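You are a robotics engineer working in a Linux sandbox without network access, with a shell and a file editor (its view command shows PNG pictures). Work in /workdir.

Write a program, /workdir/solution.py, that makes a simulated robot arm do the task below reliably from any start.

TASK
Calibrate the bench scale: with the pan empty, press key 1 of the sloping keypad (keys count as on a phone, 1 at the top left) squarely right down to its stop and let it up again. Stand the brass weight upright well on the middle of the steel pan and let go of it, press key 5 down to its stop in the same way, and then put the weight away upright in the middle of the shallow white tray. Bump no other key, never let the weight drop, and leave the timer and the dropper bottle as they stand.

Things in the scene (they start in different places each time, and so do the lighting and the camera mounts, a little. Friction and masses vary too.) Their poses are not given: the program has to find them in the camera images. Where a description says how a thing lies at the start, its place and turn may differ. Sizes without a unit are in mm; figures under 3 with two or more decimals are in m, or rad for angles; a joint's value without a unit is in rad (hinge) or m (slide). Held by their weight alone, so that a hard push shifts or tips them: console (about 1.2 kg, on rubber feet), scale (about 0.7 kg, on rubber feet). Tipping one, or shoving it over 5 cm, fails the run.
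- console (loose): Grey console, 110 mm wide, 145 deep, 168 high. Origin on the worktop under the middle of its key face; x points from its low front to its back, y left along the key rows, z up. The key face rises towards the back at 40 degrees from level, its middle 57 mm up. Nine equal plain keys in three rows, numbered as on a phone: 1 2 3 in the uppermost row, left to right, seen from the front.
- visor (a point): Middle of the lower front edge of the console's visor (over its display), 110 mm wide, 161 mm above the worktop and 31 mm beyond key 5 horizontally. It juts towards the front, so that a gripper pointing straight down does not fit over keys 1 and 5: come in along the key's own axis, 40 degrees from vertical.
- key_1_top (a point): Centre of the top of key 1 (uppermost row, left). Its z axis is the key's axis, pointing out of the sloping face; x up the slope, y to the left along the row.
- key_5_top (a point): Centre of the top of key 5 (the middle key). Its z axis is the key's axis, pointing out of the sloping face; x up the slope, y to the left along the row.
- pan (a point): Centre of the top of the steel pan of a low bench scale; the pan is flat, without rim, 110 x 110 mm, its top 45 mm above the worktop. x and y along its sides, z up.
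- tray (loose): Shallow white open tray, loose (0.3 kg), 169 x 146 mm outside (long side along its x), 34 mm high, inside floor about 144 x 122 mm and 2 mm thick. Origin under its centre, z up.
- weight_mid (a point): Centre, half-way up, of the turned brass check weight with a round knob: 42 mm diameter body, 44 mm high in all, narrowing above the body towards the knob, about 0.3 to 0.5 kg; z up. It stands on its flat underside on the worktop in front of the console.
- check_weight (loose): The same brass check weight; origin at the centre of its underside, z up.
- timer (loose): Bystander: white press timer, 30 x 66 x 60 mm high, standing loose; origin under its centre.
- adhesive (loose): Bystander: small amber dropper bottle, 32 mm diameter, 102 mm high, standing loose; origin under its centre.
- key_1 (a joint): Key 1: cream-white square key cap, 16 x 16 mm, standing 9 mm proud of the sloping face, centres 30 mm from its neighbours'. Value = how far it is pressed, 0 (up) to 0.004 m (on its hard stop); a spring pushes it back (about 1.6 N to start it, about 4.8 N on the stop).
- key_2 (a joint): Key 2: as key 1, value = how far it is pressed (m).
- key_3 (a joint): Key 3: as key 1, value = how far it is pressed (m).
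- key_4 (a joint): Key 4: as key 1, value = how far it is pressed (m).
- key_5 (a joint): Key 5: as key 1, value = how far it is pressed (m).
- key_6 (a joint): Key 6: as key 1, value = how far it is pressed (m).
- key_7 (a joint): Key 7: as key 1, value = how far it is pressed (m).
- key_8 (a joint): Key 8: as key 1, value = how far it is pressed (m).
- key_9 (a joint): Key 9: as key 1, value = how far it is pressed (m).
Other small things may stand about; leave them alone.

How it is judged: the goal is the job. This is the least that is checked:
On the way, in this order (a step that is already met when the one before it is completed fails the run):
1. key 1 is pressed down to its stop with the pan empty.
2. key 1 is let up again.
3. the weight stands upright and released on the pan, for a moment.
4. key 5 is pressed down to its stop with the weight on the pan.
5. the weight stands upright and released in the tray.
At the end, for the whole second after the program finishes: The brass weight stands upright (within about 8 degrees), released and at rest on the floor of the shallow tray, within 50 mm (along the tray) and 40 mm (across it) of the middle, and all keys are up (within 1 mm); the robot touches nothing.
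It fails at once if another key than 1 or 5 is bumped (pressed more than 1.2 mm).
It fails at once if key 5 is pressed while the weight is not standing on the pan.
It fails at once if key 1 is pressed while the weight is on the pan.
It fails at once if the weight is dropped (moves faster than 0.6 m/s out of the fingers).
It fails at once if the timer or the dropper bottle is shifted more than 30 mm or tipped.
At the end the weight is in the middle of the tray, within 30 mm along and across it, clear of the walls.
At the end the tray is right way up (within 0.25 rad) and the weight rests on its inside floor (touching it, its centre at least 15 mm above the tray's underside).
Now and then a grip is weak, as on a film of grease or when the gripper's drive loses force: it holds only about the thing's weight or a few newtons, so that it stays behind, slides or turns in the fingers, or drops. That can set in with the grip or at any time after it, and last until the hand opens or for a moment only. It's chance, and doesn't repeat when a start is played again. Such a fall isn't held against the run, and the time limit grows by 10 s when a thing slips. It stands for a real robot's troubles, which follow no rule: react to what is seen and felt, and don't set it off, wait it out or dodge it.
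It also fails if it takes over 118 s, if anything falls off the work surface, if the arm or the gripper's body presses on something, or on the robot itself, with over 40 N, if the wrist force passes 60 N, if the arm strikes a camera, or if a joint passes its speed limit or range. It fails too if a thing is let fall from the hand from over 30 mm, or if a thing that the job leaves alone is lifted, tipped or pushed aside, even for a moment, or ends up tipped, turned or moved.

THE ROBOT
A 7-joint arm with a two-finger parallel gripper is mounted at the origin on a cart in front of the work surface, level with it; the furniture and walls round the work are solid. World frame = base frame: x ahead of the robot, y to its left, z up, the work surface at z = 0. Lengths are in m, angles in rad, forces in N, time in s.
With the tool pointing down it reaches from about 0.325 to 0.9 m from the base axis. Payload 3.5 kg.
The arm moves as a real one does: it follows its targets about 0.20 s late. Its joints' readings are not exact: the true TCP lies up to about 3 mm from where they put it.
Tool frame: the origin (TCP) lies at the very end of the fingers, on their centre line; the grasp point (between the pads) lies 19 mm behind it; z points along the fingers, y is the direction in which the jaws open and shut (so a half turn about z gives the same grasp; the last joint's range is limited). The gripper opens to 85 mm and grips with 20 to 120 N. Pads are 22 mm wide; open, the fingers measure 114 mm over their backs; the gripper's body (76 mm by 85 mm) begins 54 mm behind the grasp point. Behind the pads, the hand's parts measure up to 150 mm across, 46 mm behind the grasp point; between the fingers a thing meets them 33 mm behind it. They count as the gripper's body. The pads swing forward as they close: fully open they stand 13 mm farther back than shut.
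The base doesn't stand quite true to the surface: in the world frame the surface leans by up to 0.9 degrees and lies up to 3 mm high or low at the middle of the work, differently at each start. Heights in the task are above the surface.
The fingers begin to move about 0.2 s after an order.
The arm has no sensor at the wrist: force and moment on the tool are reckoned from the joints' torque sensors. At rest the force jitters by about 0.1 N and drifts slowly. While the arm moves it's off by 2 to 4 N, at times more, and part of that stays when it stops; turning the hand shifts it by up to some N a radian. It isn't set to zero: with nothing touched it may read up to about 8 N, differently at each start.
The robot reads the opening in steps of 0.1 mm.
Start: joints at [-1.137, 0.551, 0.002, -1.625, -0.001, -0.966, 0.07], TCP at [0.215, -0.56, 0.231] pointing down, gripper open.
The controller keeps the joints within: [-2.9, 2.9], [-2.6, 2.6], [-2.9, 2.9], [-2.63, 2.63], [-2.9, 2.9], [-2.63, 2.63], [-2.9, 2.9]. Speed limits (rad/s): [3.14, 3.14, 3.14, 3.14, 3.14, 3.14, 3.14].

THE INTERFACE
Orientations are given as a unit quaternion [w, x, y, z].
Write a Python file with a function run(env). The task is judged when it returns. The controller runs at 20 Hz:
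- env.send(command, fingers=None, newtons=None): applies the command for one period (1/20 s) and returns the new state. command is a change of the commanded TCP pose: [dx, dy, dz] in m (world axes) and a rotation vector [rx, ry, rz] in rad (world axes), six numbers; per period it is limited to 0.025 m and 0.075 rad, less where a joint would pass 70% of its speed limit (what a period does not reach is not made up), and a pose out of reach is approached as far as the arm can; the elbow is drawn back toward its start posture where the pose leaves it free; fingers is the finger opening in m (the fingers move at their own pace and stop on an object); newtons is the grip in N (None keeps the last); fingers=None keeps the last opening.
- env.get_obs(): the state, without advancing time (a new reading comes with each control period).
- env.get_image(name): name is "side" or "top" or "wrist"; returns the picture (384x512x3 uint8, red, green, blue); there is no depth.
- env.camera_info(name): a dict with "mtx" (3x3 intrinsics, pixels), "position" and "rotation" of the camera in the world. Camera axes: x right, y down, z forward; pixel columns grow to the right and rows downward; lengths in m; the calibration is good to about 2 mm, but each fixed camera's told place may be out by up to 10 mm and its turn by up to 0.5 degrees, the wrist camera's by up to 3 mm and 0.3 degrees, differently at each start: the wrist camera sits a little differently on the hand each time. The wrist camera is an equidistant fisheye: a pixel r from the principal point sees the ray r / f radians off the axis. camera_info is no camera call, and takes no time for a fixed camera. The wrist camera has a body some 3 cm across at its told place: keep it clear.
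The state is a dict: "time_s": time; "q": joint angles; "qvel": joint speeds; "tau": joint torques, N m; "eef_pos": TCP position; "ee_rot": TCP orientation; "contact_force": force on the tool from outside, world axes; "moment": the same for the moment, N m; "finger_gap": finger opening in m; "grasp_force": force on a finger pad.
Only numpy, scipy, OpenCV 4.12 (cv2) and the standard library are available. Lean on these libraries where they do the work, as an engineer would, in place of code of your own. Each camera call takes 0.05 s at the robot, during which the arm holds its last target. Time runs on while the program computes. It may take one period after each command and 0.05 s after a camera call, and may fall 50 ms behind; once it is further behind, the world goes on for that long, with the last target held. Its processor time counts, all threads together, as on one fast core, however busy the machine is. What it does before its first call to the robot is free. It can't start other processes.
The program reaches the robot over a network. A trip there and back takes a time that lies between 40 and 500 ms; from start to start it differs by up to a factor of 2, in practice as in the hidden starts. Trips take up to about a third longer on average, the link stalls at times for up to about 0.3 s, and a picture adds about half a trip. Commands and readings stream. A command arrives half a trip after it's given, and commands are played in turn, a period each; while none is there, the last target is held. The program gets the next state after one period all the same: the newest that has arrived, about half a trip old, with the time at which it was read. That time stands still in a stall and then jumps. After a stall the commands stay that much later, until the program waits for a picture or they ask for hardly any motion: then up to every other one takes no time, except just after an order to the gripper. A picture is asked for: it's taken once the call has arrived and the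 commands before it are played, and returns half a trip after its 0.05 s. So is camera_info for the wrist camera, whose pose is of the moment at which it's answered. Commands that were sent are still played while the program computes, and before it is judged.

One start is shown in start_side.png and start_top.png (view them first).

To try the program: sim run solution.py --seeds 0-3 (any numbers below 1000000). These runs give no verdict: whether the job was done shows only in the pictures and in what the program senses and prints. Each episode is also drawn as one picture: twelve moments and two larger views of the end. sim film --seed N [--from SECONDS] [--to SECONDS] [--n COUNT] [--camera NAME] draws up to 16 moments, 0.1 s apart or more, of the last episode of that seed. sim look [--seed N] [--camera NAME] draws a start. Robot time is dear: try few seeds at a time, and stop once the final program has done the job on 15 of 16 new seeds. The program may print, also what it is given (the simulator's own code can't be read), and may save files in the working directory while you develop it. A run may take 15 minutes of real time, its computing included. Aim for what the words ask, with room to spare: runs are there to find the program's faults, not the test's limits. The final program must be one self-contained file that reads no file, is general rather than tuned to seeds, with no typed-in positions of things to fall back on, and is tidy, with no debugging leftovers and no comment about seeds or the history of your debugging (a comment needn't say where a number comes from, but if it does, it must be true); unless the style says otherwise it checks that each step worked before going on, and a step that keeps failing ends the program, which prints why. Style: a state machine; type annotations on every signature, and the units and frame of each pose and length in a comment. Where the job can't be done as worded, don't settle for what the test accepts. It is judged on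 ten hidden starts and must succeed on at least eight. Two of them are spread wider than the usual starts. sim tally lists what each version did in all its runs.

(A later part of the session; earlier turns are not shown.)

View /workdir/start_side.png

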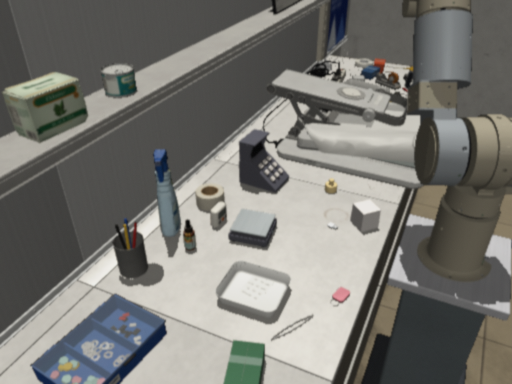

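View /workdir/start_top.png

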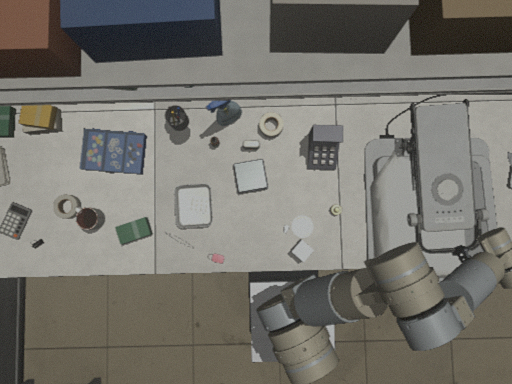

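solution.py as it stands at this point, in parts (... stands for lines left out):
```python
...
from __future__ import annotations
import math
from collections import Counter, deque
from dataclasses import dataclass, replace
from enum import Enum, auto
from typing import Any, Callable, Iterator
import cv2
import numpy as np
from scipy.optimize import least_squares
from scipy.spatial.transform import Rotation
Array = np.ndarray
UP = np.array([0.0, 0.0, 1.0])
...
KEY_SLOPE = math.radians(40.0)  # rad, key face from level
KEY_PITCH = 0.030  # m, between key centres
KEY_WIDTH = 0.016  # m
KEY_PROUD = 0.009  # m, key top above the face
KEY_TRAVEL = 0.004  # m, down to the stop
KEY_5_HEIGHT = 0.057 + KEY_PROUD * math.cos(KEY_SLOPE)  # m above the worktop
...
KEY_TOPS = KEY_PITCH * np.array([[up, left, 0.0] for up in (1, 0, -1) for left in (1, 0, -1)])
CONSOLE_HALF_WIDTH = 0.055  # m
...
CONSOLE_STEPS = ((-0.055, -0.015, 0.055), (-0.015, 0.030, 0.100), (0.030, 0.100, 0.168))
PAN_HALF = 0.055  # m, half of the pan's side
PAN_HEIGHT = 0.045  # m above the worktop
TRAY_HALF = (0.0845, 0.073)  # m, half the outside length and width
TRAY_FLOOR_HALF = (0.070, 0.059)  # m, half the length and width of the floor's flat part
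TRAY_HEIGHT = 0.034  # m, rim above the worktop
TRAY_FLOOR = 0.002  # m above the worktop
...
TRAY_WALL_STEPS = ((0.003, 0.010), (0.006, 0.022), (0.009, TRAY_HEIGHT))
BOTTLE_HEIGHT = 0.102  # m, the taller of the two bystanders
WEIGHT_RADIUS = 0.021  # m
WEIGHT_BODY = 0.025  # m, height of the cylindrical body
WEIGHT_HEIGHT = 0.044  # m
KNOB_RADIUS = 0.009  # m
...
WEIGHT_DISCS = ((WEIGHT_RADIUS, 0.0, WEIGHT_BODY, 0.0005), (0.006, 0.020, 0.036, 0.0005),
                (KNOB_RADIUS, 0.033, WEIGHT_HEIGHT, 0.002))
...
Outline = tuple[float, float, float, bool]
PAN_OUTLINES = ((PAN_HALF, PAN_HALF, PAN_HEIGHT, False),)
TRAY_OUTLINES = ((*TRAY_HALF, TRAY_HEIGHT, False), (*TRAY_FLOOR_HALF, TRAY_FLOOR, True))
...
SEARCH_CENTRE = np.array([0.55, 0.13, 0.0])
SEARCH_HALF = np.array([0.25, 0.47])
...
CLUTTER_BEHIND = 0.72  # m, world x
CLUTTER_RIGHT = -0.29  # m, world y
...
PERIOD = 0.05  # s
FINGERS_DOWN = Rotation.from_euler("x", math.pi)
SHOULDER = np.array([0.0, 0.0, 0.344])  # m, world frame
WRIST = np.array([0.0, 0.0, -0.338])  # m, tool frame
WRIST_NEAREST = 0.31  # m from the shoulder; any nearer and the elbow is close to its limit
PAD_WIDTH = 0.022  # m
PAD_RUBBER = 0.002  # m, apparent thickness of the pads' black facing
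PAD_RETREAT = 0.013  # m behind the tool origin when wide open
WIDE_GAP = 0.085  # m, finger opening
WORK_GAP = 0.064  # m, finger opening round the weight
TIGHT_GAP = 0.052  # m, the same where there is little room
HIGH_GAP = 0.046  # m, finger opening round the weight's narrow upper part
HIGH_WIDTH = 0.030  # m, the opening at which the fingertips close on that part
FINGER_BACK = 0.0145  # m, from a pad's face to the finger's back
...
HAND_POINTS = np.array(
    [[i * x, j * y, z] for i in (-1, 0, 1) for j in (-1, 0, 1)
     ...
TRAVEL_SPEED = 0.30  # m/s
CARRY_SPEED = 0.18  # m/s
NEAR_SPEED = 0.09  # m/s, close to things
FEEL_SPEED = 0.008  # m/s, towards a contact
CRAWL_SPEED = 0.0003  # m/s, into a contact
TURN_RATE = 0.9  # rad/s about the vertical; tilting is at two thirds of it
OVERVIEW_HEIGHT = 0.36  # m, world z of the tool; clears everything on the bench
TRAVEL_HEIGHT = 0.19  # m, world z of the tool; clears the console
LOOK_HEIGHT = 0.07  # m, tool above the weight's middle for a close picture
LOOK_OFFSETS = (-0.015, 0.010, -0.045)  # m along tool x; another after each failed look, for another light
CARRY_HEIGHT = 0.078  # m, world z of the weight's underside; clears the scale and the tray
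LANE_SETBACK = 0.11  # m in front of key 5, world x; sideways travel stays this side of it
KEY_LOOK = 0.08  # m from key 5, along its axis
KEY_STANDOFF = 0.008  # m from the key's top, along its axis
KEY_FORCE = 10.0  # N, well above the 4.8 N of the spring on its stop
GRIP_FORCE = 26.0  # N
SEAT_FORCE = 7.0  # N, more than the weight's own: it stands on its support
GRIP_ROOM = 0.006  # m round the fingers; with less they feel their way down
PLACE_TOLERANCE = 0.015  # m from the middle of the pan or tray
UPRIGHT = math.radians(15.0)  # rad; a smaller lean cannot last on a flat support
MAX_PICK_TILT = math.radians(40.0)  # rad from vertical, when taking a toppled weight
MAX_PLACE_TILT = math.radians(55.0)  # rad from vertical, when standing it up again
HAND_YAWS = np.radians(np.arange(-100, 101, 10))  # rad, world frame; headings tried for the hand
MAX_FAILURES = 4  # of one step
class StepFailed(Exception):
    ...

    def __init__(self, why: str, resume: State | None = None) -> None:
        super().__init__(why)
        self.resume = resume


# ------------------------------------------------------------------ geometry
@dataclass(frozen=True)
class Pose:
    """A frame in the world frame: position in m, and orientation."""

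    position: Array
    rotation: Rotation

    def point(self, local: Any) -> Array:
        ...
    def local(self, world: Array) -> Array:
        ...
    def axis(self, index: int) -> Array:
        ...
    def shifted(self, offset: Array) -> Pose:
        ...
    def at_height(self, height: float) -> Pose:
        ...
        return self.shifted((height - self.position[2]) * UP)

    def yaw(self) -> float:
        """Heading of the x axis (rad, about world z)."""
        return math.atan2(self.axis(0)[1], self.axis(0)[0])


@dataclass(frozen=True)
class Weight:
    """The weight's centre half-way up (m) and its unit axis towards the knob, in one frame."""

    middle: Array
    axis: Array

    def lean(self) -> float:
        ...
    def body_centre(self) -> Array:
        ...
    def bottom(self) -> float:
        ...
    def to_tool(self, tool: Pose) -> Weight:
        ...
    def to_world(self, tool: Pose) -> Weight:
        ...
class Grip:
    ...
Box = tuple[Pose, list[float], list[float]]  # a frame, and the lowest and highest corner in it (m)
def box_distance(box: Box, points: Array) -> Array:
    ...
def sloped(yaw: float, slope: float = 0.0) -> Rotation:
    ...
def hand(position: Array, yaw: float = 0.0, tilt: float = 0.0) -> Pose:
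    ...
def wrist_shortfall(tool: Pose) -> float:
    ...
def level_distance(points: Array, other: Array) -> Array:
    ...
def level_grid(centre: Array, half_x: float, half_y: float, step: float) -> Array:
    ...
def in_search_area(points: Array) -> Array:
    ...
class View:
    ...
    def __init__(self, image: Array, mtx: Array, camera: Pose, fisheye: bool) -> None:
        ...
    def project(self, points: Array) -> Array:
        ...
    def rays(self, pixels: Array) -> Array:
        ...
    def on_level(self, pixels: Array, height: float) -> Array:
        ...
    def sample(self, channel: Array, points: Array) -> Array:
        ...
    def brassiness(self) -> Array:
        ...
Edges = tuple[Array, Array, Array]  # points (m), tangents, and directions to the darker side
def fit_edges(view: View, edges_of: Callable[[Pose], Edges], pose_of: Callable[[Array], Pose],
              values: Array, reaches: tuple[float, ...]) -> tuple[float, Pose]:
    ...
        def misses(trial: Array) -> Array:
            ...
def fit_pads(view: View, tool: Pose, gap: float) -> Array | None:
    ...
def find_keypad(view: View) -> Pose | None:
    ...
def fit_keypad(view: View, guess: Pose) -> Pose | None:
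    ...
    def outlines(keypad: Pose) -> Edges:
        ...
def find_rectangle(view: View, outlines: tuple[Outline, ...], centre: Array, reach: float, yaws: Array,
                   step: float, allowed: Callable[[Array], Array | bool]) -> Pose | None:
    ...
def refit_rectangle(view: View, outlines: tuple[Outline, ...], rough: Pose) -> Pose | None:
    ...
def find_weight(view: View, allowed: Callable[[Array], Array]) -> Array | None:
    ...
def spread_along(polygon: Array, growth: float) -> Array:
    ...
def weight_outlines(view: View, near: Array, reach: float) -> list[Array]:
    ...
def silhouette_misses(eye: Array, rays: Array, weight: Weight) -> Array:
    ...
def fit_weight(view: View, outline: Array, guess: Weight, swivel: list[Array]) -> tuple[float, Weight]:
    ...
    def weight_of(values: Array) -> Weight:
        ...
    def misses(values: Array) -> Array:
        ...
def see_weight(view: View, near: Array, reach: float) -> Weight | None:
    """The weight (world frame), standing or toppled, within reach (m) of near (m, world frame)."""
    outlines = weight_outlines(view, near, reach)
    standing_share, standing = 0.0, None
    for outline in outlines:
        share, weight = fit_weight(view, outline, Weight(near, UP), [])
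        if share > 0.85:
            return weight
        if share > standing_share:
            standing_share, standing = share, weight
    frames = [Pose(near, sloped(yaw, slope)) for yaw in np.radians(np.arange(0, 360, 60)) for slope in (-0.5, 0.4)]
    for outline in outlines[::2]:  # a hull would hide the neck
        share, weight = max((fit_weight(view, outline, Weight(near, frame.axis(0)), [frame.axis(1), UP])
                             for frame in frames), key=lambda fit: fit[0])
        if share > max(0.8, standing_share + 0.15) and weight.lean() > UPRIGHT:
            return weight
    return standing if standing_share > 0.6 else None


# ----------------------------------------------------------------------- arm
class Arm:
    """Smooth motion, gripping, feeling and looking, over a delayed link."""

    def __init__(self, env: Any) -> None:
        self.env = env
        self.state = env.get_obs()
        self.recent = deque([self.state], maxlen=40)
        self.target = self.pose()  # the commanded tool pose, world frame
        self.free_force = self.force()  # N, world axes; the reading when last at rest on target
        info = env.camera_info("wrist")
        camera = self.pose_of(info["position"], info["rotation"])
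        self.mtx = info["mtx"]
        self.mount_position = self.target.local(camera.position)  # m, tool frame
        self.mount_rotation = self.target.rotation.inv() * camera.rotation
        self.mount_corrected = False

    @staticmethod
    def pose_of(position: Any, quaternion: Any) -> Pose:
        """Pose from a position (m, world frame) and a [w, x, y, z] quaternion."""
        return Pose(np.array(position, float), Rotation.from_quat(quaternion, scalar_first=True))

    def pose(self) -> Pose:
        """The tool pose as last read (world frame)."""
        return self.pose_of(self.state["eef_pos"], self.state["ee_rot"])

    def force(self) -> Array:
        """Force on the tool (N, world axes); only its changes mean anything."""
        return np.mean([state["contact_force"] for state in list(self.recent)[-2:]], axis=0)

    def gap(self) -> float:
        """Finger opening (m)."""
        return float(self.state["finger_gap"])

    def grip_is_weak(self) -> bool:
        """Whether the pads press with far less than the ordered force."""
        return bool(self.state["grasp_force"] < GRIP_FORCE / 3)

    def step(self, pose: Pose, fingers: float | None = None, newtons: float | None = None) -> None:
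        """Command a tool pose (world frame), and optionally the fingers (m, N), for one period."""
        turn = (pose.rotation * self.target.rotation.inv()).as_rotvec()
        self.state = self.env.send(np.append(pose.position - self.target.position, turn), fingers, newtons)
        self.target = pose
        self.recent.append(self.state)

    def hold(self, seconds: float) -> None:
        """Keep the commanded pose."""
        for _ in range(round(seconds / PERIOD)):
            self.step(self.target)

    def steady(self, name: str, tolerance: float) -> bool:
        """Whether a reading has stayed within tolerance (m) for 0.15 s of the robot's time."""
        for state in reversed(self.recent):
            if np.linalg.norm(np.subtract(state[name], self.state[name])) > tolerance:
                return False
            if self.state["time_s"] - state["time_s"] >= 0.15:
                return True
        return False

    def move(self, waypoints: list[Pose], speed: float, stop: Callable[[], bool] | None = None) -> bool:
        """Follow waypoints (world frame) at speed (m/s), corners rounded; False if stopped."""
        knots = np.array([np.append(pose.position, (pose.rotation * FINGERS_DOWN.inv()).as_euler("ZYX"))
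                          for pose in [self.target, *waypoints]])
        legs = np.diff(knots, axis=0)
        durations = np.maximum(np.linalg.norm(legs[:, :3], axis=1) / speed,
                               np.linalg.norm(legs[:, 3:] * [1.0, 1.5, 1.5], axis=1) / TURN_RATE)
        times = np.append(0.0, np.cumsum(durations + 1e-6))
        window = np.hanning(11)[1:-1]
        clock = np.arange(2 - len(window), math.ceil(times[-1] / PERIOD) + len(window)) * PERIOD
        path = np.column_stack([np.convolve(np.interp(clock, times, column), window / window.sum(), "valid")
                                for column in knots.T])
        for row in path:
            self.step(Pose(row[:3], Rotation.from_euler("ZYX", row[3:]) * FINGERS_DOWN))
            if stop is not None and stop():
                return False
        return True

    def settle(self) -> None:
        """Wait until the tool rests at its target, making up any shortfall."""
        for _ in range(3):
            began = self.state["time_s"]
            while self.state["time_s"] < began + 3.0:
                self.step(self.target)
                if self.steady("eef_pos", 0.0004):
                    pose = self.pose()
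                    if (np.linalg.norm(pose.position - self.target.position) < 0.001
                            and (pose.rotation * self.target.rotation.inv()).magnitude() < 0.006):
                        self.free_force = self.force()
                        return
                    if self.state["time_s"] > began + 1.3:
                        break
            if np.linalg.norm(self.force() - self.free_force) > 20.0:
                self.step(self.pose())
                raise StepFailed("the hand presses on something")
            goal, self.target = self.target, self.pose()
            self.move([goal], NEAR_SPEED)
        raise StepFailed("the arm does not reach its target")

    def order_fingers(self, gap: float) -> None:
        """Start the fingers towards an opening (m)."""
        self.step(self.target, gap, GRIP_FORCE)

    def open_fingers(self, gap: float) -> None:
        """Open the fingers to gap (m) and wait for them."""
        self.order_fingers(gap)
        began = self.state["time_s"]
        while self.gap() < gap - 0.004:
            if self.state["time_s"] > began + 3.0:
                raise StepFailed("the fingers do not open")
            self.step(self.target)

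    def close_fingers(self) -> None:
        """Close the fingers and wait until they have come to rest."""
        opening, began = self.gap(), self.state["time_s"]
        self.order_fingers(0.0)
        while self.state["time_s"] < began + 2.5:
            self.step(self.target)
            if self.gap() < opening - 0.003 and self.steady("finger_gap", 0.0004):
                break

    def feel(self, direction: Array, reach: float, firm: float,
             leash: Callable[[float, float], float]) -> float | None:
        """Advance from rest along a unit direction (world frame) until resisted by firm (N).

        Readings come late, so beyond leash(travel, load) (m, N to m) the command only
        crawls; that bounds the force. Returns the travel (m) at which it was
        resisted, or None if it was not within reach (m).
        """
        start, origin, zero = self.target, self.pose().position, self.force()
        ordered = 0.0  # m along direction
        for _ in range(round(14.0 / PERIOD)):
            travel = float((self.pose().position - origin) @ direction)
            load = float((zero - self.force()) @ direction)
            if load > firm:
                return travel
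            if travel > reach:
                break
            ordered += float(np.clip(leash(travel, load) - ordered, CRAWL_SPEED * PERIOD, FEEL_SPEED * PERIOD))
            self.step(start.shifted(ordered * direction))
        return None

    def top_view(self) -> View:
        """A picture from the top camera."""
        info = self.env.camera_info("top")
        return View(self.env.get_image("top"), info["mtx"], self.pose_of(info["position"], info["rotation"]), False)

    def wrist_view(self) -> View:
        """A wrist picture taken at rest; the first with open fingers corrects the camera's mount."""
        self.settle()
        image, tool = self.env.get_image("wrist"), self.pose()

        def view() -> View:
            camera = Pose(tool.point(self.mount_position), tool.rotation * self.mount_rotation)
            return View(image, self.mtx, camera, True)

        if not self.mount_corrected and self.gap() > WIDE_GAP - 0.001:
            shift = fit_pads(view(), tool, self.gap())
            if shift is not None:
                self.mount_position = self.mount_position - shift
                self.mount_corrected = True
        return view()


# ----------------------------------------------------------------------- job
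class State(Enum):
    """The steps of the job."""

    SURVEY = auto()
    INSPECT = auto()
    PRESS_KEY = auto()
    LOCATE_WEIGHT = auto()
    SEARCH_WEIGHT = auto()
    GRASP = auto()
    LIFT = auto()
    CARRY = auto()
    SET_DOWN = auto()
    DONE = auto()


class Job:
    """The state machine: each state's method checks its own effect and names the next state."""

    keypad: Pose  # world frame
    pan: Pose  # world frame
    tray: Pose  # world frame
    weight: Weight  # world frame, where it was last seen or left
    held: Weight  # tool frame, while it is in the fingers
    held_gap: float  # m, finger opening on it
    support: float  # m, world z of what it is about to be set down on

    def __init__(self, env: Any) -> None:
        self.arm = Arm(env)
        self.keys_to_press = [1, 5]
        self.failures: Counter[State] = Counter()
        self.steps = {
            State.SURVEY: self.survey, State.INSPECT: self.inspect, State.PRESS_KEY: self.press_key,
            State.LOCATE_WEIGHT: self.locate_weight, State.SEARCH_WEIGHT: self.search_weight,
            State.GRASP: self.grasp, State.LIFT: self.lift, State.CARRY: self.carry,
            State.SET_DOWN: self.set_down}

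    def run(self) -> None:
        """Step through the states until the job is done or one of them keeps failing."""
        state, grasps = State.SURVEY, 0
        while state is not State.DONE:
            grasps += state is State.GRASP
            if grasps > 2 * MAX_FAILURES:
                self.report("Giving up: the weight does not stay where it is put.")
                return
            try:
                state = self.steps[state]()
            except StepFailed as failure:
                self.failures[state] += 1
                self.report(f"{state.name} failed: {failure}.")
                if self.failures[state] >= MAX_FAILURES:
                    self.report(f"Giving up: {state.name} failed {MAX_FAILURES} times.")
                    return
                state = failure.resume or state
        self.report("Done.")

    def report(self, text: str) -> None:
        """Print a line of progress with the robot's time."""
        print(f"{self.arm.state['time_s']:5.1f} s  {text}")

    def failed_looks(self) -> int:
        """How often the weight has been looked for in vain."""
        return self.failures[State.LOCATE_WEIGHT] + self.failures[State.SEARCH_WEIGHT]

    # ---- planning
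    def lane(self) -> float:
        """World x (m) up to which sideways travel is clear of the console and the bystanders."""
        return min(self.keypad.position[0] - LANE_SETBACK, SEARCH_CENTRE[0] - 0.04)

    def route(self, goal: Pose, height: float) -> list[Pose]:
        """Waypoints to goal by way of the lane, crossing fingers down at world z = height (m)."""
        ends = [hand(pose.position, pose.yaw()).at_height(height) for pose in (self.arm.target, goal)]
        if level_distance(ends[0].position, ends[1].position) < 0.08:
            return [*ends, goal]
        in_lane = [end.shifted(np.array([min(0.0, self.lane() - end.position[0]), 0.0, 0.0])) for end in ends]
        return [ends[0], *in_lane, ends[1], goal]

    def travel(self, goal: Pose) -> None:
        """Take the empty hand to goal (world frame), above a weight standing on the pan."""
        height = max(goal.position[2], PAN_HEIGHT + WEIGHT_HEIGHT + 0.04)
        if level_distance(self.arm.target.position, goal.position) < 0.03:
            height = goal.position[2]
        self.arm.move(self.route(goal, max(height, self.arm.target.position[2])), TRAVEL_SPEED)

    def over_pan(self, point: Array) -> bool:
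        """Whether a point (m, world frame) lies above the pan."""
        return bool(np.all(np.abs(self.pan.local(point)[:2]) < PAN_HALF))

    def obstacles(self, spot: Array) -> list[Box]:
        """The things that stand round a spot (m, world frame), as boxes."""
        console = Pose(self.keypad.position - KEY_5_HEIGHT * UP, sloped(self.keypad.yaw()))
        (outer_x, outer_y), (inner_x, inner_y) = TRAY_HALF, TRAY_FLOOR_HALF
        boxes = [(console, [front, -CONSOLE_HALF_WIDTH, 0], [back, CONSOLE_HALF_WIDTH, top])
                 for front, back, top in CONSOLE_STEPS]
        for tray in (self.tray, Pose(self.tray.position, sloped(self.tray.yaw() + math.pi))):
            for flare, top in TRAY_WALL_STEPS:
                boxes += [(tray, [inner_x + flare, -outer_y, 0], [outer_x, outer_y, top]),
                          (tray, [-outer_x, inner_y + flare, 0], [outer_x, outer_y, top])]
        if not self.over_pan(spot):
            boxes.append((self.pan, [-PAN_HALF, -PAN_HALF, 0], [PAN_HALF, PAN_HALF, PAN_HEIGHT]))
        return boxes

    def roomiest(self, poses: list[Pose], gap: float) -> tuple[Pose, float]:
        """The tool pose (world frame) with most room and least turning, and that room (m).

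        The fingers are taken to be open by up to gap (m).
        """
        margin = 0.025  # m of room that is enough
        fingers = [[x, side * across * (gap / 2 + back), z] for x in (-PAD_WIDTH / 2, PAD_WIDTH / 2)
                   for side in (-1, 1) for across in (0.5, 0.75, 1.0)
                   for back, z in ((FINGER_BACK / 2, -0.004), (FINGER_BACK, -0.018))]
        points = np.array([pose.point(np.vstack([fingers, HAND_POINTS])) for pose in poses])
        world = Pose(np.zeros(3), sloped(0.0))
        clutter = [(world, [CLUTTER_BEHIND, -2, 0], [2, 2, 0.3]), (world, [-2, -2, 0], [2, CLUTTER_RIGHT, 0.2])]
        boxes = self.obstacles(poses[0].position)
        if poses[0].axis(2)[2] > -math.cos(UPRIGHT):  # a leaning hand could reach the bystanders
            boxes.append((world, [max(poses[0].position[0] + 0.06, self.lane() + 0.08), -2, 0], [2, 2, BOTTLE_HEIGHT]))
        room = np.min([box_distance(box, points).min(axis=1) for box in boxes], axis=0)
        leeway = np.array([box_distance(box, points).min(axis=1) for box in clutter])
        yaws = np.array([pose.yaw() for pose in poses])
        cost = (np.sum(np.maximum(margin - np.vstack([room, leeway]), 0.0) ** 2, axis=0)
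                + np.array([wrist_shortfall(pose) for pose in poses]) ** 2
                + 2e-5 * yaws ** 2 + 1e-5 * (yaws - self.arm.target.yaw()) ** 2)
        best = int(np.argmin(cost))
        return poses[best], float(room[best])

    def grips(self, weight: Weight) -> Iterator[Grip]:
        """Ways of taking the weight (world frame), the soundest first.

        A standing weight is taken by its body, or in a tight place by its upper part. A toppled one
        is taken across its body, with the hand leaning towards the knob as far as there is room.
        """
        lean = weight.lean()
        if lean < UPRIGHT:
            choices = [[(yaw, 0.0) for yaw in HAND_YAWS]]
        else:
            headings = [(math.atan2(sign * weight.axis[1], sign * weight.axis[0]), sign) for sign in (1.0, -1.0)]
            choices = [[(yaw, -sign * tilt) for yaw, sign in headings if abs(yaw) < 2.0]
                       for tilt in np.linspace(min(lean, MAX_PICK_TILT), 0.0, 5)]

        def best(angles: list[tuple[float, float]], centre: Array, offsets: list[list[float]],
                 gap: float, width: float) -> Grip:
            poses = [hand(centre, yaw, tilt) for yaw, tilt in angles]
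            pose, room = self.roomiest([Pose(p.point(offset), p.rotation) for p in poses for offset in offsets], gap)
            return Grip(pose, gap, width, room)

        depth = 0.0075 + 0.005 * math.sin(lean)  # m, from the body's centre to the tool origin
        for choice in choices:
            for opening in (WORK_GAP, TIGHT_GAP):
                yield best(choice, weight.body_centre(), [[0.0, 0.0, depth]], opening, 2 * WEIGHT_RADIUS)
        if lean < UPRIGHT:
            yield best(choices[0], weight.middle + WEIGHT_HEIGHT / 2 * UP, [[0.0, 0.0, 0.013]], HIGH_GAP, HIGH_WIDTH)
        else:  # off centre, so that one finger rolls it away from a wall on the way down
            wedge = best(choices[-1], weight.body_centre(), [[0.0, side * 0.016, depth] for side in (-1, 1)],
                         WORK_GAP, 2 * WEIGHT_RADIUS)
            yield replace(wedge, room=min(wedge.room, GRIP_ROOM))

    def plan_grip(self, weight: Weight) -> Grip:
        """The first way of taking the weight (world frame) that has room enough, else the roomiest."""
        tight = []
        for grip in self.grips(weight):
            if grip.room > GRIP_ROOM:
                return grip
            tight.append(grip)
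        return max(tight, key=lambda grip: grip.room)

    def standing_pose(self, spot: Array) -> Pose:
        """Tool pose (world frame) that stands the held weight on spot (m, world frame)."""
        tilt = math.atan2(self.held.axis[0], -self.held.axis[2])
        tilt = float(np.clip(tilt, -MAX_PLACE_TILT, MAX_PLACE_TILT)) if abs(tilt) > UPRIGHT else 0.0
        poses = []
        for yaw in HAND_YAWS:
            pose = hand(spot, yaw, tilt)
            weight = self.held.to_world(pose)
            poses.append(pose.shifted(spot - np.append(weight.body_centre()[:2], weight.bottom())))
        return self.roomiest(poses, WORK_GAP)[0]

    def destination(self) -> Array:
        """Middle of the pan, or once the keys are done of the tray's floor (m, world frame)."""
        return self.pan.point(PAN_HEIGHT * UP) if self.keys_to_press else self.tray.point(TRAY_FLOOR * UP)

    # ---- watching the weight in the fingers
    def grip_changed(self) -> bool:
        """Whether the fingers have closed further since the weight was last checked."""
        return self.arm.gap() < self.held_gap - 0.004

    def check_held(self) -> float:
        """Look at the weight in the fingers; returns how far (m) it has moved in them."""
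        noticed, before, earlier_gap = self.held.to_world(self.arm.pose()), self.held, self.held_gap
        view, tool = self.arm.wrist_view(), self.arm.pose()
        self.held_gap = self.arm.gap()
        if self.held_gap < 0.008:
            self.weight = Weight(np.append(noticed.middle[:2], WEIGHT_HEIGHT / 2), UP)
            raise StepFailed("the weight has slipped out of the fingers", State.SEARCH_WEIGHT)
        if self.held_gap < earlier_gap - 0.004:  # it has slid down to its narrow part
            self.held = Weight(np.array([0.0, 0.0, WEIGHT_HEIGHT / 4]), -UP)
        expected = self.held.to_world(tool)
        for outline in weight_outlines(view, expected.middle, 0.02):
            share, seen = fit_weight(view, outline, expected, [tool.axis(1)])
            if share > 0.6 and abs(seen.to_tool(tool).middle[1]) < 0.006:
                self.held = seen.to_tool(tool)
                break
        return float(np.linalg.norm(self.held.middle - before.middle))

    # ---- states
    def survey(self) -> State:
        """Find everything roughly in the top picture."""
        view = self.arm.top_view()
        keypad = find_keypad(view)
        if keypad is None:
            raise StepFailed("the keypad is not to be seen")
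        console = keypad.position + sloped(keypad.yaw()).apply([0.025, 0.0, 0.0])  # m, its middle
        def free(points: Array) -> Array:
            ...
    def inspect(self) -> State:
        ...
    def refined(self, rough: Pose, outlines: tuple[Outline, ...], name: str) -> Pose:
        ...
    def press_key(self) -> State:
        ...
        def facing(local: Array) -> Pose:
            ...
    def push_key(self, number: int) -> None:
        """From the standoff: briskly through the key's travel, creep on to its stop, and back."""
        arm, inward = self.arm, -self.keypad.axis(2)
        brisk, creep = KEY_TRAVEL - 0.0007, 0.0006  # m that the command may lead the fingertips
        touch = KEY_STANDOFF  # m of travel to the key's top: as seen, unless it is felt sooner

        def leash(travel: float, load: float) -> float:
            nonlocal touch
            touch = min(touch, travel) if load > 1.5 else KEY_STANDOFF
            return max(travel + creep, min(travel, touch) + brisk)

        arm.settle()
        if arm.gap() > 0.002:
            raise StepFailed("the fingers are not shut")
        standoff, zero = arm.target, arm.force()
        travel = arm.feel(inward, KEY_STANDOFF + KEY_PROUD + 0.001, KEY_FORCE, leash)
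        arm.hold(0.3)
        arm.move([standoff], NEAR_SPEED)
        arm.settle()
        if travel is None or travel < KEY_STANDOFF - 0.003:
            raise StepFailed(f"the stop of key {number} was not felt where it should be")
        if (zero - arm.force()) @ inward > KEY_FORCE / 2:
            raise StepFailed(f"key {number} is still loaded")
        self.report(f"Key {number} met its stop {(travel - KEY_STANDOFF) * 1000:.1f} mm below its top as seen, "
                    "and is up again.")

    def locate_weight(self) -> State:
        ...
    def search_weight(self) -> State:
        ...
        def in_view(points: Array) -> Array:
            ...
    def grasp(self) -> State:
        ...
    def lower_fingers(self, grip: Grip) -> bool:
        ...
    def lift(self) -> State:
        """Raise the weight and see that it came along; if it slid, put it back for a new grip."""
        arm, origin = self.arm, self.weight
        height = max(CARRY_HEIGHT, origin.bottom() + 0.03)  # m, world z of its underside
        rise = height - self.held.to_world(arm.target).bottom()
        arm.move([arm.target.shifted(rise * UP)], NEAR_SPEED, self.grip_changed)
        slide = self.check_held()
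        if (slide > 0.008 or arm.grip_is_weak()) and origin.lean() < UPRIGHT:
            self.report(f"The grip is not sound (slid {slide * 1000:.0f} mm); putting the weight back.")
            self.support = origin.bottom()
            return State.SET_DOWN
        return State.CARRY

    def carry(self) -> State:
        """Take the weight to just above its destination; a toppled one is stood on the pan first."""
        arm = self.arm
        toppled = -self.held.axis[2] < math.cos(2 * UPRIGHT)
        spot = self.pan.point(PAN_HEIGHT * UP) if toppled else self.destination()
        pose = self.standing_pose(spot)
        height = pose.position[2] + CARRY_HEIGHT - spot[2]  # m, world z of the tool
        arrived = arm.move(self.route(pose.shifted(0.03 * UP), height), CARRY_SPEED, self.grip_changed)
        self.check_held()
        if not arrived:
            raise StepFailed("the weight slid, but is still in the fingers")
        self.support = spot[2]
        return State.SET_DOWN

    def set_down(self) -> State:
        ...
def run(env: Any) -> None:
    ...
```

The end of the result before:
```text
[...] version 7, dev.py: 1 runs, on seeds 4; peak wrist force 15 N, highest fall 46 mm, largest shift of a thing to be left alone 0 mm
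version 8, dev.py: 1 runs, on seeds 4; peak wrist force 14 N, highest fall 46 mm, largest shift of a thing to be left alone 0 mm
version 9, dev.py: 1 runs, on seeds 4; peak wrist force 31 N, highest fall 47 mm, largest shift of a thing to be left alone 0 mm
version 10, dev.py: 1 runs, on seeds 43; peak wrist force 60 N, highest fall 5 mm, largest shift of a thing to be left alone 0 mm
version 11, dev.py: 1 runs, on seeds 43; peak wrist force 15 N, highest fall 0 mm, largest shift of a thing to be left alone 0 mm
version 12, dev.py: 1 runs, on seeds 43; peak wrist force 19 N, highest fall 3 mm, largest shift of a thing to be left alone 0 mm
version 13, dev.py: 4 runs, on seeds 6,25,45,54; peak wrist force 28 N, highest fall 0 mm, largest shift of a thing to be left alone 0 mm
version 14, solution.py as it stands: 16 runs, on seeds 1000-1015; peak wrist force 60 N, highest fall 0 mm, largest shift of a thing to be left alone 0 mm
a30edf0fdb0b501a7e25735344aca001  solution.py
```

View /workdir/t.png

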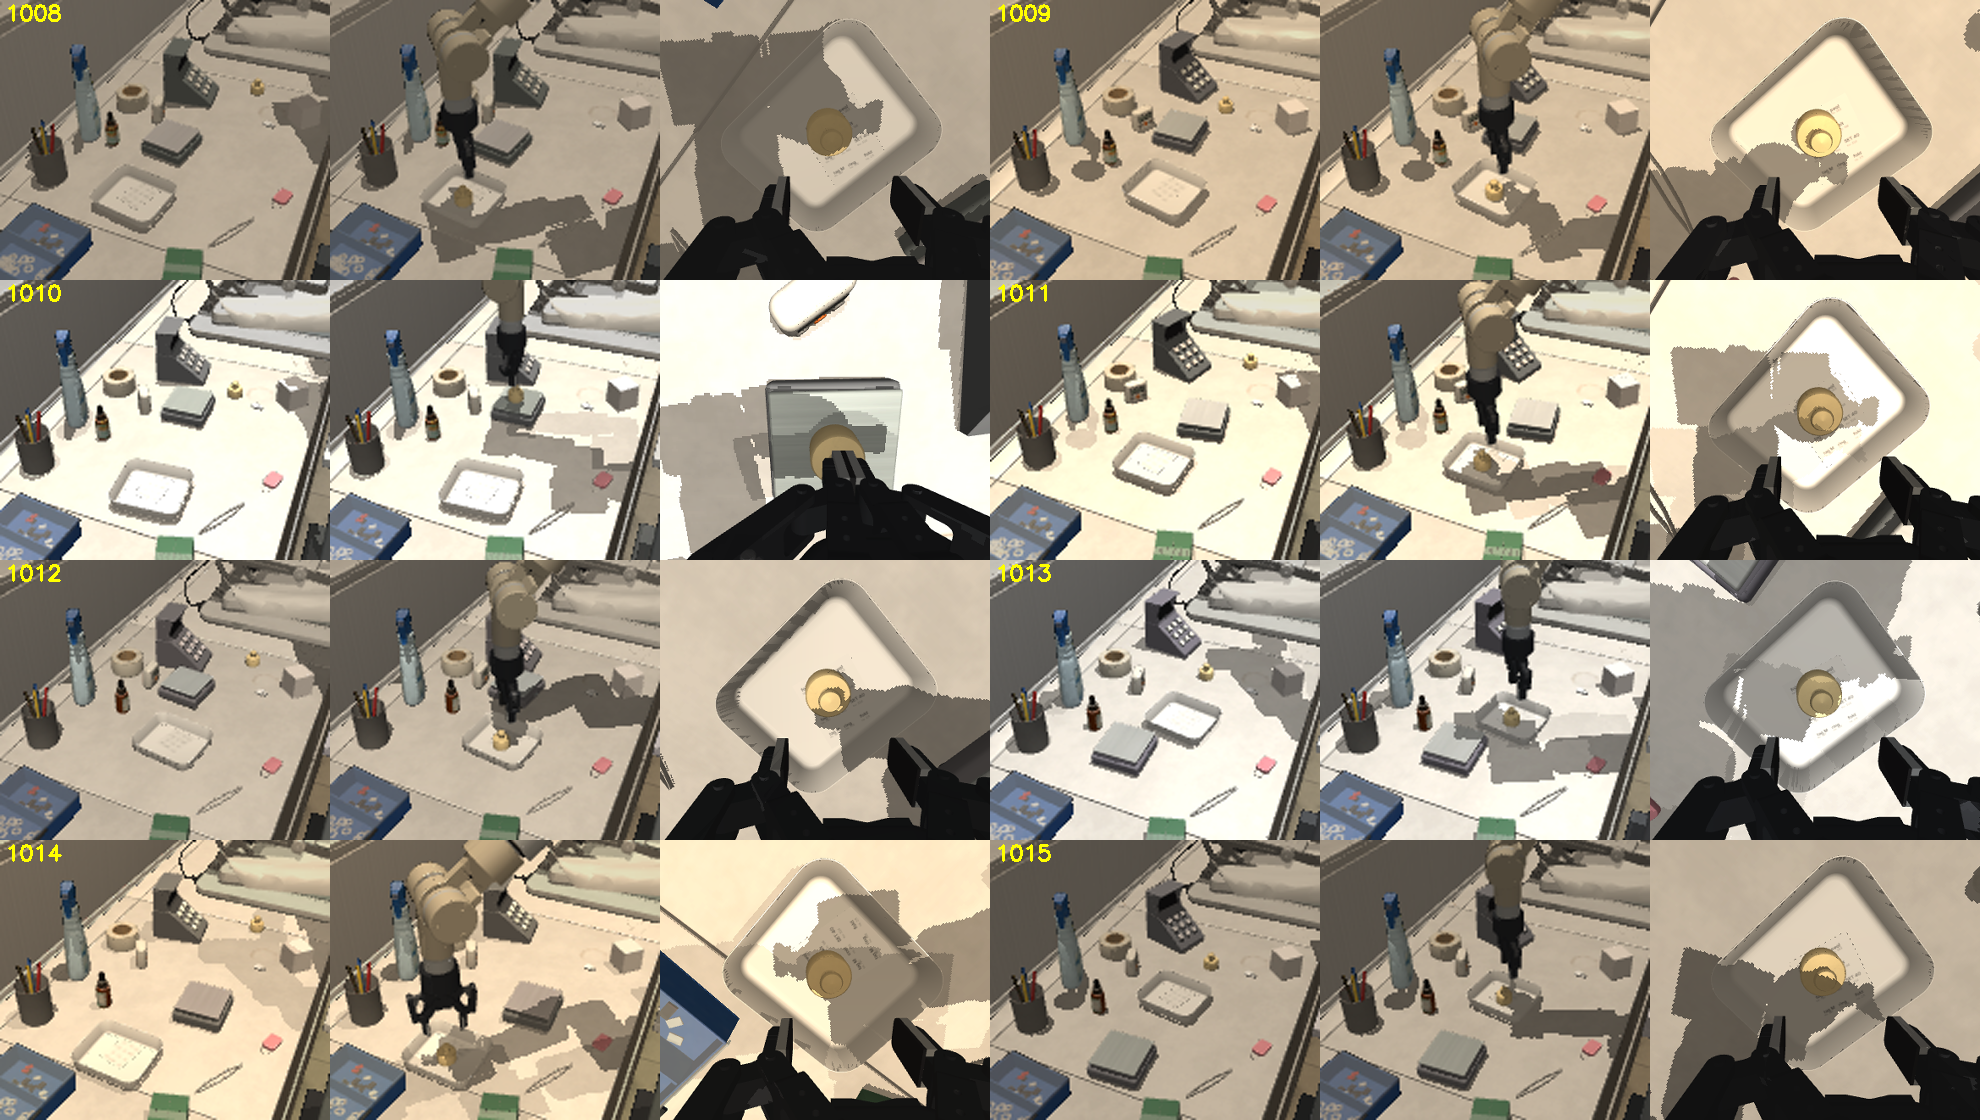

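```bash
cd /workdir; cp solution.py v14.txt; a=$(sim film --seed 1010 --from 59 --to 65.6 --n 12 --camera wrist | awk '{print $2}'); cp $a t1.png; python3 - <<'E'
s=open('solution.py').read()
def rep(a,b):
    global s
    assert s.count(a)==1,a
    s=s.replace(a,b)
rep('''    def settle(self) -> None:
        """Wait until the tool rests at its target, making up any shortfall."""''','''    def settle(self, stop: Callable[[], bool] | None = None) -> bool:
        """Wait until the tool rests at its target, making up any shortfall; False if stopped."""''')
rep('''                self.step(self.target)
                if self.steady("eef_pos"''','''                self.step(self.target)
                if stop is not None and stop():
                    return False
                if self.steady("eef_pos"''')
rep("""self.free_force = self.force()
                        return
""","""self.free_force = self.force()
                        return True
""")
a=s.index('    def check_held');b=s.index('    # ---- states')
s=s[:a]+'''    def check_held(self) -> float:
        """Look at the weight in the fingers; returns how far (m) it has moved in them."""
        arm, before = self.arm, self.held
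        noticed = before.to_world(arm.pose()).middle  # m, world frame
        if not arm.settle(self.grip_changed):
            # Fingers closing on the narrow part of a standing weight wedge there, so rise above it:
            # then the weight either hangs freely or is left behind.
            arm.move([arm.target.at_height(max(arm.target.position[2], UNWEDGE_HEIGHT))], NEAR_SPEED)
            self.held = Weight(np.array([0.0, 0.0, WEIGHT_HEIGHT / 4]), -UP)
        view, tool = arm.wrist_view(), arm.pose()
        self.held_gap = arm.gap()
        seen = see_held_weight(view, tool, self.held) if self.held_gap > KNOB_RADIUS else None
        if seen is not None:
            self.held = seen
        if (self.held_gap <= KNOB_RADIUS or self.held.middle[2] > WEIGHT_HEIGHT / 2
                or (seen is None and arm.grip_is_weak())):
            self.weight = Weight(np.append(noticed[:2], WEIGHT_HEIGHT / 2), UP)
            raise StepFailed("the weight has slipped out of the fingers", State.SEARCH_WEIGHT)
        return float(np.linalg.norm(self.held.middle - before.middle))

'''+s[b:]
rep('''# ----------------------------------------------------------------------- arm''','''def see_held_weight(view: View, tool: Pose, guess: Weight) -> Weight | None:
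    """The weight between the fingers, which may have slid or turned from guess (both tool frame)."""
    expected = guess.to_world(tool)
    for outline in weight_outlines(view, expected.middle, 0.02):
        share, weight = fit_weight(view, outline, expected, [tool.axis(1)])
        if share > 0.6 and abs(weight.to_tool(tool).middle[1]) < 0.006:
            return weight.to_tool(tool)
    return None


# ----------------------------------------------------------------------- arm''')
rep("LANE_SETBACK = ","UNWEDGE_HEIGHT = PAN_HEIGHT + WEIGHT_HEIGHT + 0.016  # m, world z of the tool; above a weight on the pan\nLANE_SETBACK = ")
rep("arm.move([arm.target.shifted(rise * UP)], NEAR_SPEED, self.grip_changed)","arm.move([arm.target.shifted(rise * UP)], NEAR_SPEED)")
rep("""        arm.settle()
        if self.grip_changed():
            self.check_held()""","""        if not arm.settle(self.grip_changed):
            self.check_held()""")
rep("""        self.check_held()
        if not arrived:
""","""        arrived = arrived and arm.settle(self.grip_changed)
        self.check_held()
        if not arrived:
""")
open('solution.py','w').write(s)
E
cat > fC.py <<'E'
_f=dict(n=0,t=None)
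def FAULT(e,f,n):
    job=e.job;p=job.arm.target.position
    if _f['t'] is None:
        trig=(_f['n']==0 and e.state=='CARRY' and level_distance(p,job.pan.position)<.03) or (_f['n']==1 and e.state=='LIFT' and not job.keys_to_press and e.n['LIFT']==1)
        if trig: _f['t']=0;print('    INJECT',p);return .046,n
    else:
        _f['t']+=1
        if _f['t']==(3 if _f['n']==0 else 14): _f['t']=None;_f['n']+=1;return 0.0,n
    return f,n
E
cat solution.py wrap.py fC.py > dev.py; sim run dev.py --seeds 1010 | sed -n '1,2p;18,$p' | grep -v 'room\|fit_edges'
```

View /workdir/t1.png

```text
seed 1010: ran (87.33 s, 0.41 s of it while the program computed)
  peaks (forces smoothed over 0.04 s; joint_speed as a share of its limit): {'wrist_N': 17.73, 'joint_speed': 0.54}
           feel travel 0.0084 in 1.8s at [ 0.6042 -0.0484  0.084 ] q [-0.34  0.67  0.33 -2.37  0.03  0.55 -0.32]
     20.2 s  Key 1 met its stop 0.4 mm below its top as seen, and is up again.
    22.0 LOCATE_WEIGHT gap 0.0 gf 0.0 yaw 8 
           fit_weight 0.7500 W[432.7 -24.8  18.4] ax[0. 0. 1.]
           fit_weight 1.0000 W[433.1 -24.6  19.8] ax[0. 0. 1.]
    24.1 GRASP gap 64.0 gf 0.0 yaw 0 
    27.9 LIFT gap 40.7 gf 27.5 yaw 0 W[ -0.   -0.  -16.8] ax[ 0.  0. -1.]
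           fit_weight 0.9833 W[430.9 -25.5  98.8] ax[-0.03  0.    1.  ]
    29.9 CARRY gap 40.7 gf 26.8 yaw 0 W[ -2.    0.6 -15.8] ax[-0.03  0.   -1.  ]
        INJECT [0.5092 0.104  0.0845]
           fit_weight 0.6667 W[522.  102.3  78.8] ax[-0.24  0.    0.97]
     33.8 s  CARRY failed: the weight has slipped out of the fingers.
    33.8 SEARCH_WEIGHT gap 23.5 gf 20.8 yaw 0 
           find_rectangle P[528.8 100.4   0. ] yaw 0.0
           find_weight [0.538 0.1   0.022]
    36.7 LOCATE_WEIGHT gap 85.0 gf 0.0 yaw 0 
           fit_weight 0.9500 W[539.2 103.6  65.7] ax[0. 0. 1.]
     39.0 s  The weight stands 11 mm from the middle of the pan.
    39.0 PRESS_KEY gap 64.0 gf 0.0 yaw 0 
           fit_keypad P[585.5 -81.4  64.7] yaw 8.1
           feel travel 0.0087 in 1.9s at [ 0.5856 -0.0814  0.0644] q [-0.46  0.71  0.37 -2.41 -0.02  0.61 -0.38]
     48.7 s  Key 5 met its stop 0.7 mm below its top as seen, and is up again.
    50.5 LOCATE_WEIGHT gap 0.0 gf 0.0 yaw 8 
           fit_weight 0.9667 W[539.  103.6  65.6] ax[0. 0. 1.]
    52.9 GRASP gap 64.0 gf 0.0 yaw 0 
    57.2 LIFT gap 40.7 gf 27.4 yaw 0 W[ -0.1   0.  -16.8] ax[ 0. -0. -1.]
        INJECT [0.539  0.1036 0.0486]
           fit_weight 0.7167 W[538.9 103.3  87.1] ax[0.01 0.   1.  ]
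     59.8 s  The grip is not sound (slid 34 mm); putting the weight back.
    59.8 SET_DOWN gap 23.7 gf 20.7 yaw 0 W[ 0.2  0.3 17.5] ax[ 0.01  0.   -1.  ]
           feel travel 0.0123 in 2.9s at [0.5391 0.1035 0.0823] q [ 0.3   0.7  -0.05 -1.86  0.05 -0.58  0.22]
    65.8 LOCATE_WEIGHT gap 64.0 gf 0.0 yaw 0 
           fit_weight 0.9667 W[539.8 103.1  65.1] ax[0. 0. 1.]
    66.9 GRASP gap 64.0 gf 0.0 yaw 0 
    70.8 LIFT gap 40.8 gf 27.2 yaw 0 W[  0.1  -0.  -16.9] ax[ 0.  0. -1.]
           fit_weight 1.0000 W[538.3 102.4 100.2] ax[-0.03  0.    1.  ]
    72.2 CARRY gap 40.8 gf 26.8 yaw 0 W[ -1.1   0.7 -17.5] ax[-0.03  0.   -1.  ]
           fit_weight 1.0000 W[491.4 419.5  54.8] ax[-0.02  0.02  1.  ]
    76.2 SET_DOWN gap 40.8 gf 26.8 yaw -40 W[ -1.2   0.8 -17.4] ax[-0.03  0.   -1.  ]
           feel travel 0.0120 in 4.5s at [0.4931 0.4194 0.0061] q [ 0.77  0.92  0.   -1.61 -0.   -0.62  1.47]
    84.3 LOCATE_WEIGHT gap 64.0 gf 0.0 yaw -40 
           fit_weight 1.0000 W[493.3 419.9  21.8] ax[0. 0. 1.]
     85.7 s  The weight stands 2 mm from the middle of the tray.
     85.7 s  Done.
       peak 16.9   peak 15.3   peak 18.9   peak 17.0
seed 1010 drawn, picture: /workdir/pics/film_36_1010.png
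1 run
```

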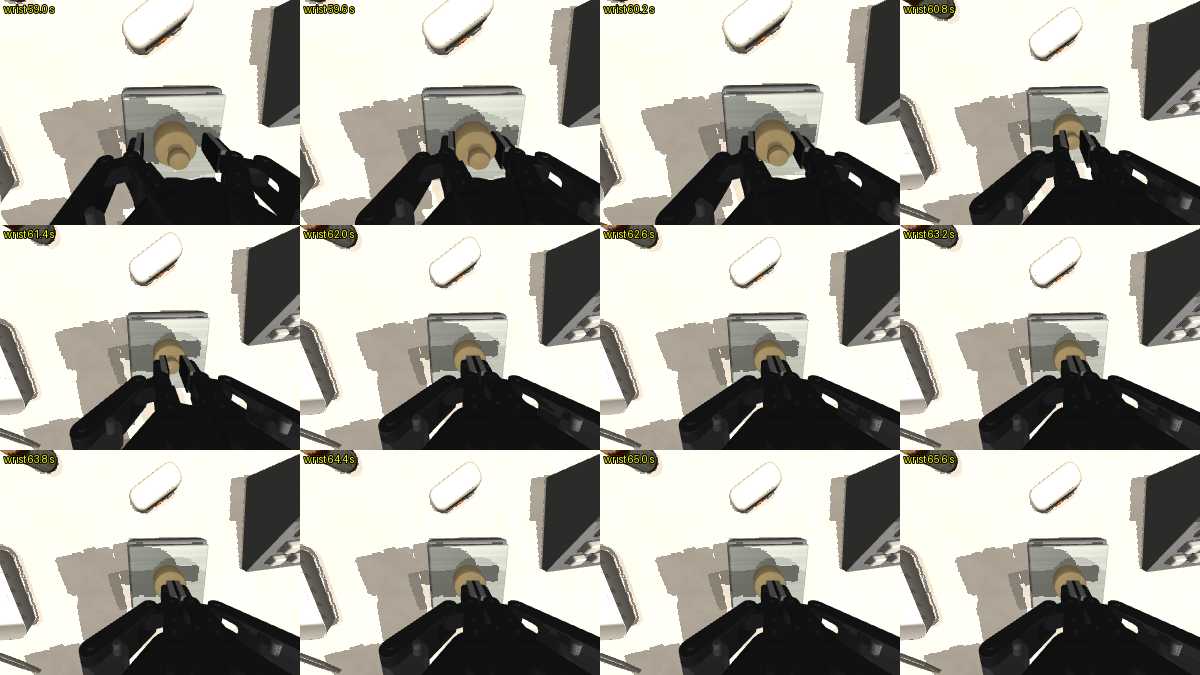

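```bash
cd /workdir; python3 - <<'E'
s=open('solution.py').read()
def rep(a,b):
    global s
    assert s.count(a)==1,a
    s=s.replace(a,b)
a=s.index('    def check_held');b=s.index('    # ---- states')
s=s[:a]+'''    def check_held(self) -> float:
        """Find out how the weight now sits in the fingers; returns how far (m) it has moved in them."""
        arm, before = self.arm, self.held
        noticed = before.to_world(arm.pose()).middle  # m, world frame
        if not arm.settle(self.grip_changed):
            # Fingers closing on the narrow part of a standing weight wedge there, so rise above it:
            # then the weight either hangs freely or is left behind.
            arm.move([arm.target.at_height(max(arm.target.position[2], UNWEDGE_HEIGHT))], NEAR_SPEED)
            arm.settle()
        self.held_gap, weak = arm.gap(), arm.grip_is_weak()
        if self.held_gap > 2 * WEIGHT_RADIUS - 0.004:
            held = see_held_weight(arm.wrist_view(), arm.pose(), before) or (None if weak else before)
        else:
            held = None if weak or self.held_gap < KNOB_RADIUS else hanging_weight(self.held_gap)
        if held is None:
            self.weight = Weight(np.append(noticed[:2], WEIGHT_HEIGHT / 2), UP)
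            raise StepFailed("the weight has slipped out of the fingers", State.SEARCH_WEIGHT)
        self.held = held
        return float(np.linalg.norm(held.middle - before.middle))

'''+s[b:]
rep('''        if share > 0.6 and abs(weight.to_tool(tool).middle[1]) < 0.006:
            return weight.to_tool(tool)
''','''        held = weight.to_tool(tool)
        if share > 0.6 and abs(held.middle[1]) < 0.006 and held.middle[2] < WEIGHT_HEIGHT / 4:
            return held
''')
rep("The weight between the fingers, which","The weight held by its body, which")
rep('''@dataclass(frozen=True)
class Grip:''','''def hanging_weight(gap: float) -> Weight:
    """The weight (tool frame) hanging from fingertips that are gap (m) apart on its narrowing part."""
    height = np.interp(gap / 2, [KNOB_RADIUS, WEIGHT_RADIUS], [WEIGHT_HEIGHT, WEIGHT_BODY])  # m above its underside
    return Weight((height - WEIGHT_HEIGHT / 2) * UP, -UP)


@dataclass(frozen=True)
class Grip:''')
open('solution.py','w').write(s)
E
cat solution.py wrap.py fC.py > dev.py; sim run dev.py --seeds 1010 | sed -n '1,2p;24,$p' | grep -v 'room\|fit_edges'
```

```text
seed 1010: ran (91.64 s, 0.47 s of it while the program computed)
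  peaks (forces smoothed over 0.04 s; joint_speed as a share of its limit): {'wrist_N': 18.17, 'joint_speed': 0.54}
    24.1 GRASP gap 64.0 gf 0.0 yaw 0 
    27.9 LIFT gap 40.7 gf 27.5 yaw 0 W[ -0.   -0.  -16.8] ax[ 0.  0. -1.]
           fit_weight 0.9667 W[431.2 -25.3  99.1] ax[-0.02  0.    1.  ]
    29.9 CARRY gap 40.7 gf 26.8 yaw 0 W[ -1.7   0.5 -16.2] ax[-0.02  0.   -1.  ]
        INJECT [0.5015 0.1035 0.0842]
     33.8 s  CARRY failed: the weight slid, but is still in the fingers.
    33.8 CARRY gap 20.8 gf 19.5 yaw 0 W[ 0.   0.  19.8] ax[-0. -0. -1.]
    35.1 SET_DOWN gap 20.8 gf 19.5 yaw 0 W[ 0.   0.  19.8] ax[-0. -0. -1.]
           feel travel 0.0156 in 3.8s at [0.529  0.1031 0.0825] q [ 0.31  0.7  -0.06 -1.88  0.07 -0.56  0.21]
    42.1 LOCATE_WEIGHT gap 64.0 gf 0.0 yaw 0 
           fit_weight 1.0000 W[517.3 102.7  64.9] ax[0. 0. 1.]
     43.2 s  The weight stands 12 mm from the middle of the pan.
    43.2 PRESS_KEY gap 64.0 gf 0.0 yaw 0 
           fit_keypad P[585.5 -81.5  64.6] yaw 8.1
           feel travel 0.0087 in 1.8s at [ 0.5856 -0.0815  0.0644] q [-0.47  0.71  0.38 -2.41 -0.01  0.61 -0.39]
     52.7 s  Key 5 met its stop 0.7 mm below its top as seen, and is up again.
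    54.5 LOCATE_WEIGHT gap 0.0 gf 0.0 yaw 8 
           fit_weight 0.9500 W[517.2 102.8  65.1] ax[0. 0. 1.]
    56.9 GRASP gap 64.0 gf 0.0 yaw 0 
    60.8 LIFT gap 40.7 gf 27.2 yaw 0 W[ -0.2   0.  -16.7] ax[ 0. -0. -1.]
        INJECT [0.5172 0.1028 0.0481]
     63.2 s  The grip is not sound (slid 35 mm); putting the weight back.
    63.2 SET_DOWN gap 23.2 gf 20.6 yaw 0 W[ 0.   0.  17.9] ax[-0. -0. -1.]
           feel travel 0.0119 in 2.9s at [0.5173 0.1027 0.0824] q [ 0.32  0.68 -0.06 -1.91  0.07 -0.55  0.21]
    69.0 LOCATE_WEIGHT gap 64.0 gf 0.0 yaw -0 
           fit_weight 0.8000 W[517.8 102.2  64.4] ax[0. 0. 1.]
           fit_weight 1.0000 W[518.3 102.3  66.1] ax[0. 0. 1.]
    70.2 GRASP gap 64.0 gf 0.0 yaw 0 
    74.1 LIFT gap 40.7 gf 27.1 yaw 0 W[  0.   -0.  -16.8] ax[ 0. -0. -1.]
           fit_weight 0.9667 W[516.7 101.8  99.3] ax[-0.03  0.    1.  ]
    75.6 CARRY gap 40.7 gf 26.8 yaw 0 W[ -1.3   0.5 -16.3] ax[-0.03 -0.   -1.  ]
           fit_weight 1.0000 W[491.  419.7  54.1] ax[-0.04  0.03  1.  ]
    79.5 SET_DOWN gap 40.7 gf 26.8 yaw -40 W[ -1.9   0.7 -15.6] ax[-0.05 -0.   -1.  ]
           feel travel 0.0128 in 6.0s at [0.4932 0.4191 0.0073] q [ 0.76  0.91  0.01 -1.61 -0.01 -0.62  1.48]
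    88.7 LOCATE_WEIGHT gap 64.0 gf 0.0 yaw -40 
           fit_weight 1.0000 W[493.  420.   21.6] ax[0. 0. 1.]
     90.0 s  The weight stands 1 mm from the middle of the tray.
     90.0 s  Done.
       peak 17.3   peak 17.9   peak 18.1   peak 18.8   peak 12.9
seed 1010 drawn, picture: /workdir/pics/film_37_1010.png
1 run
```

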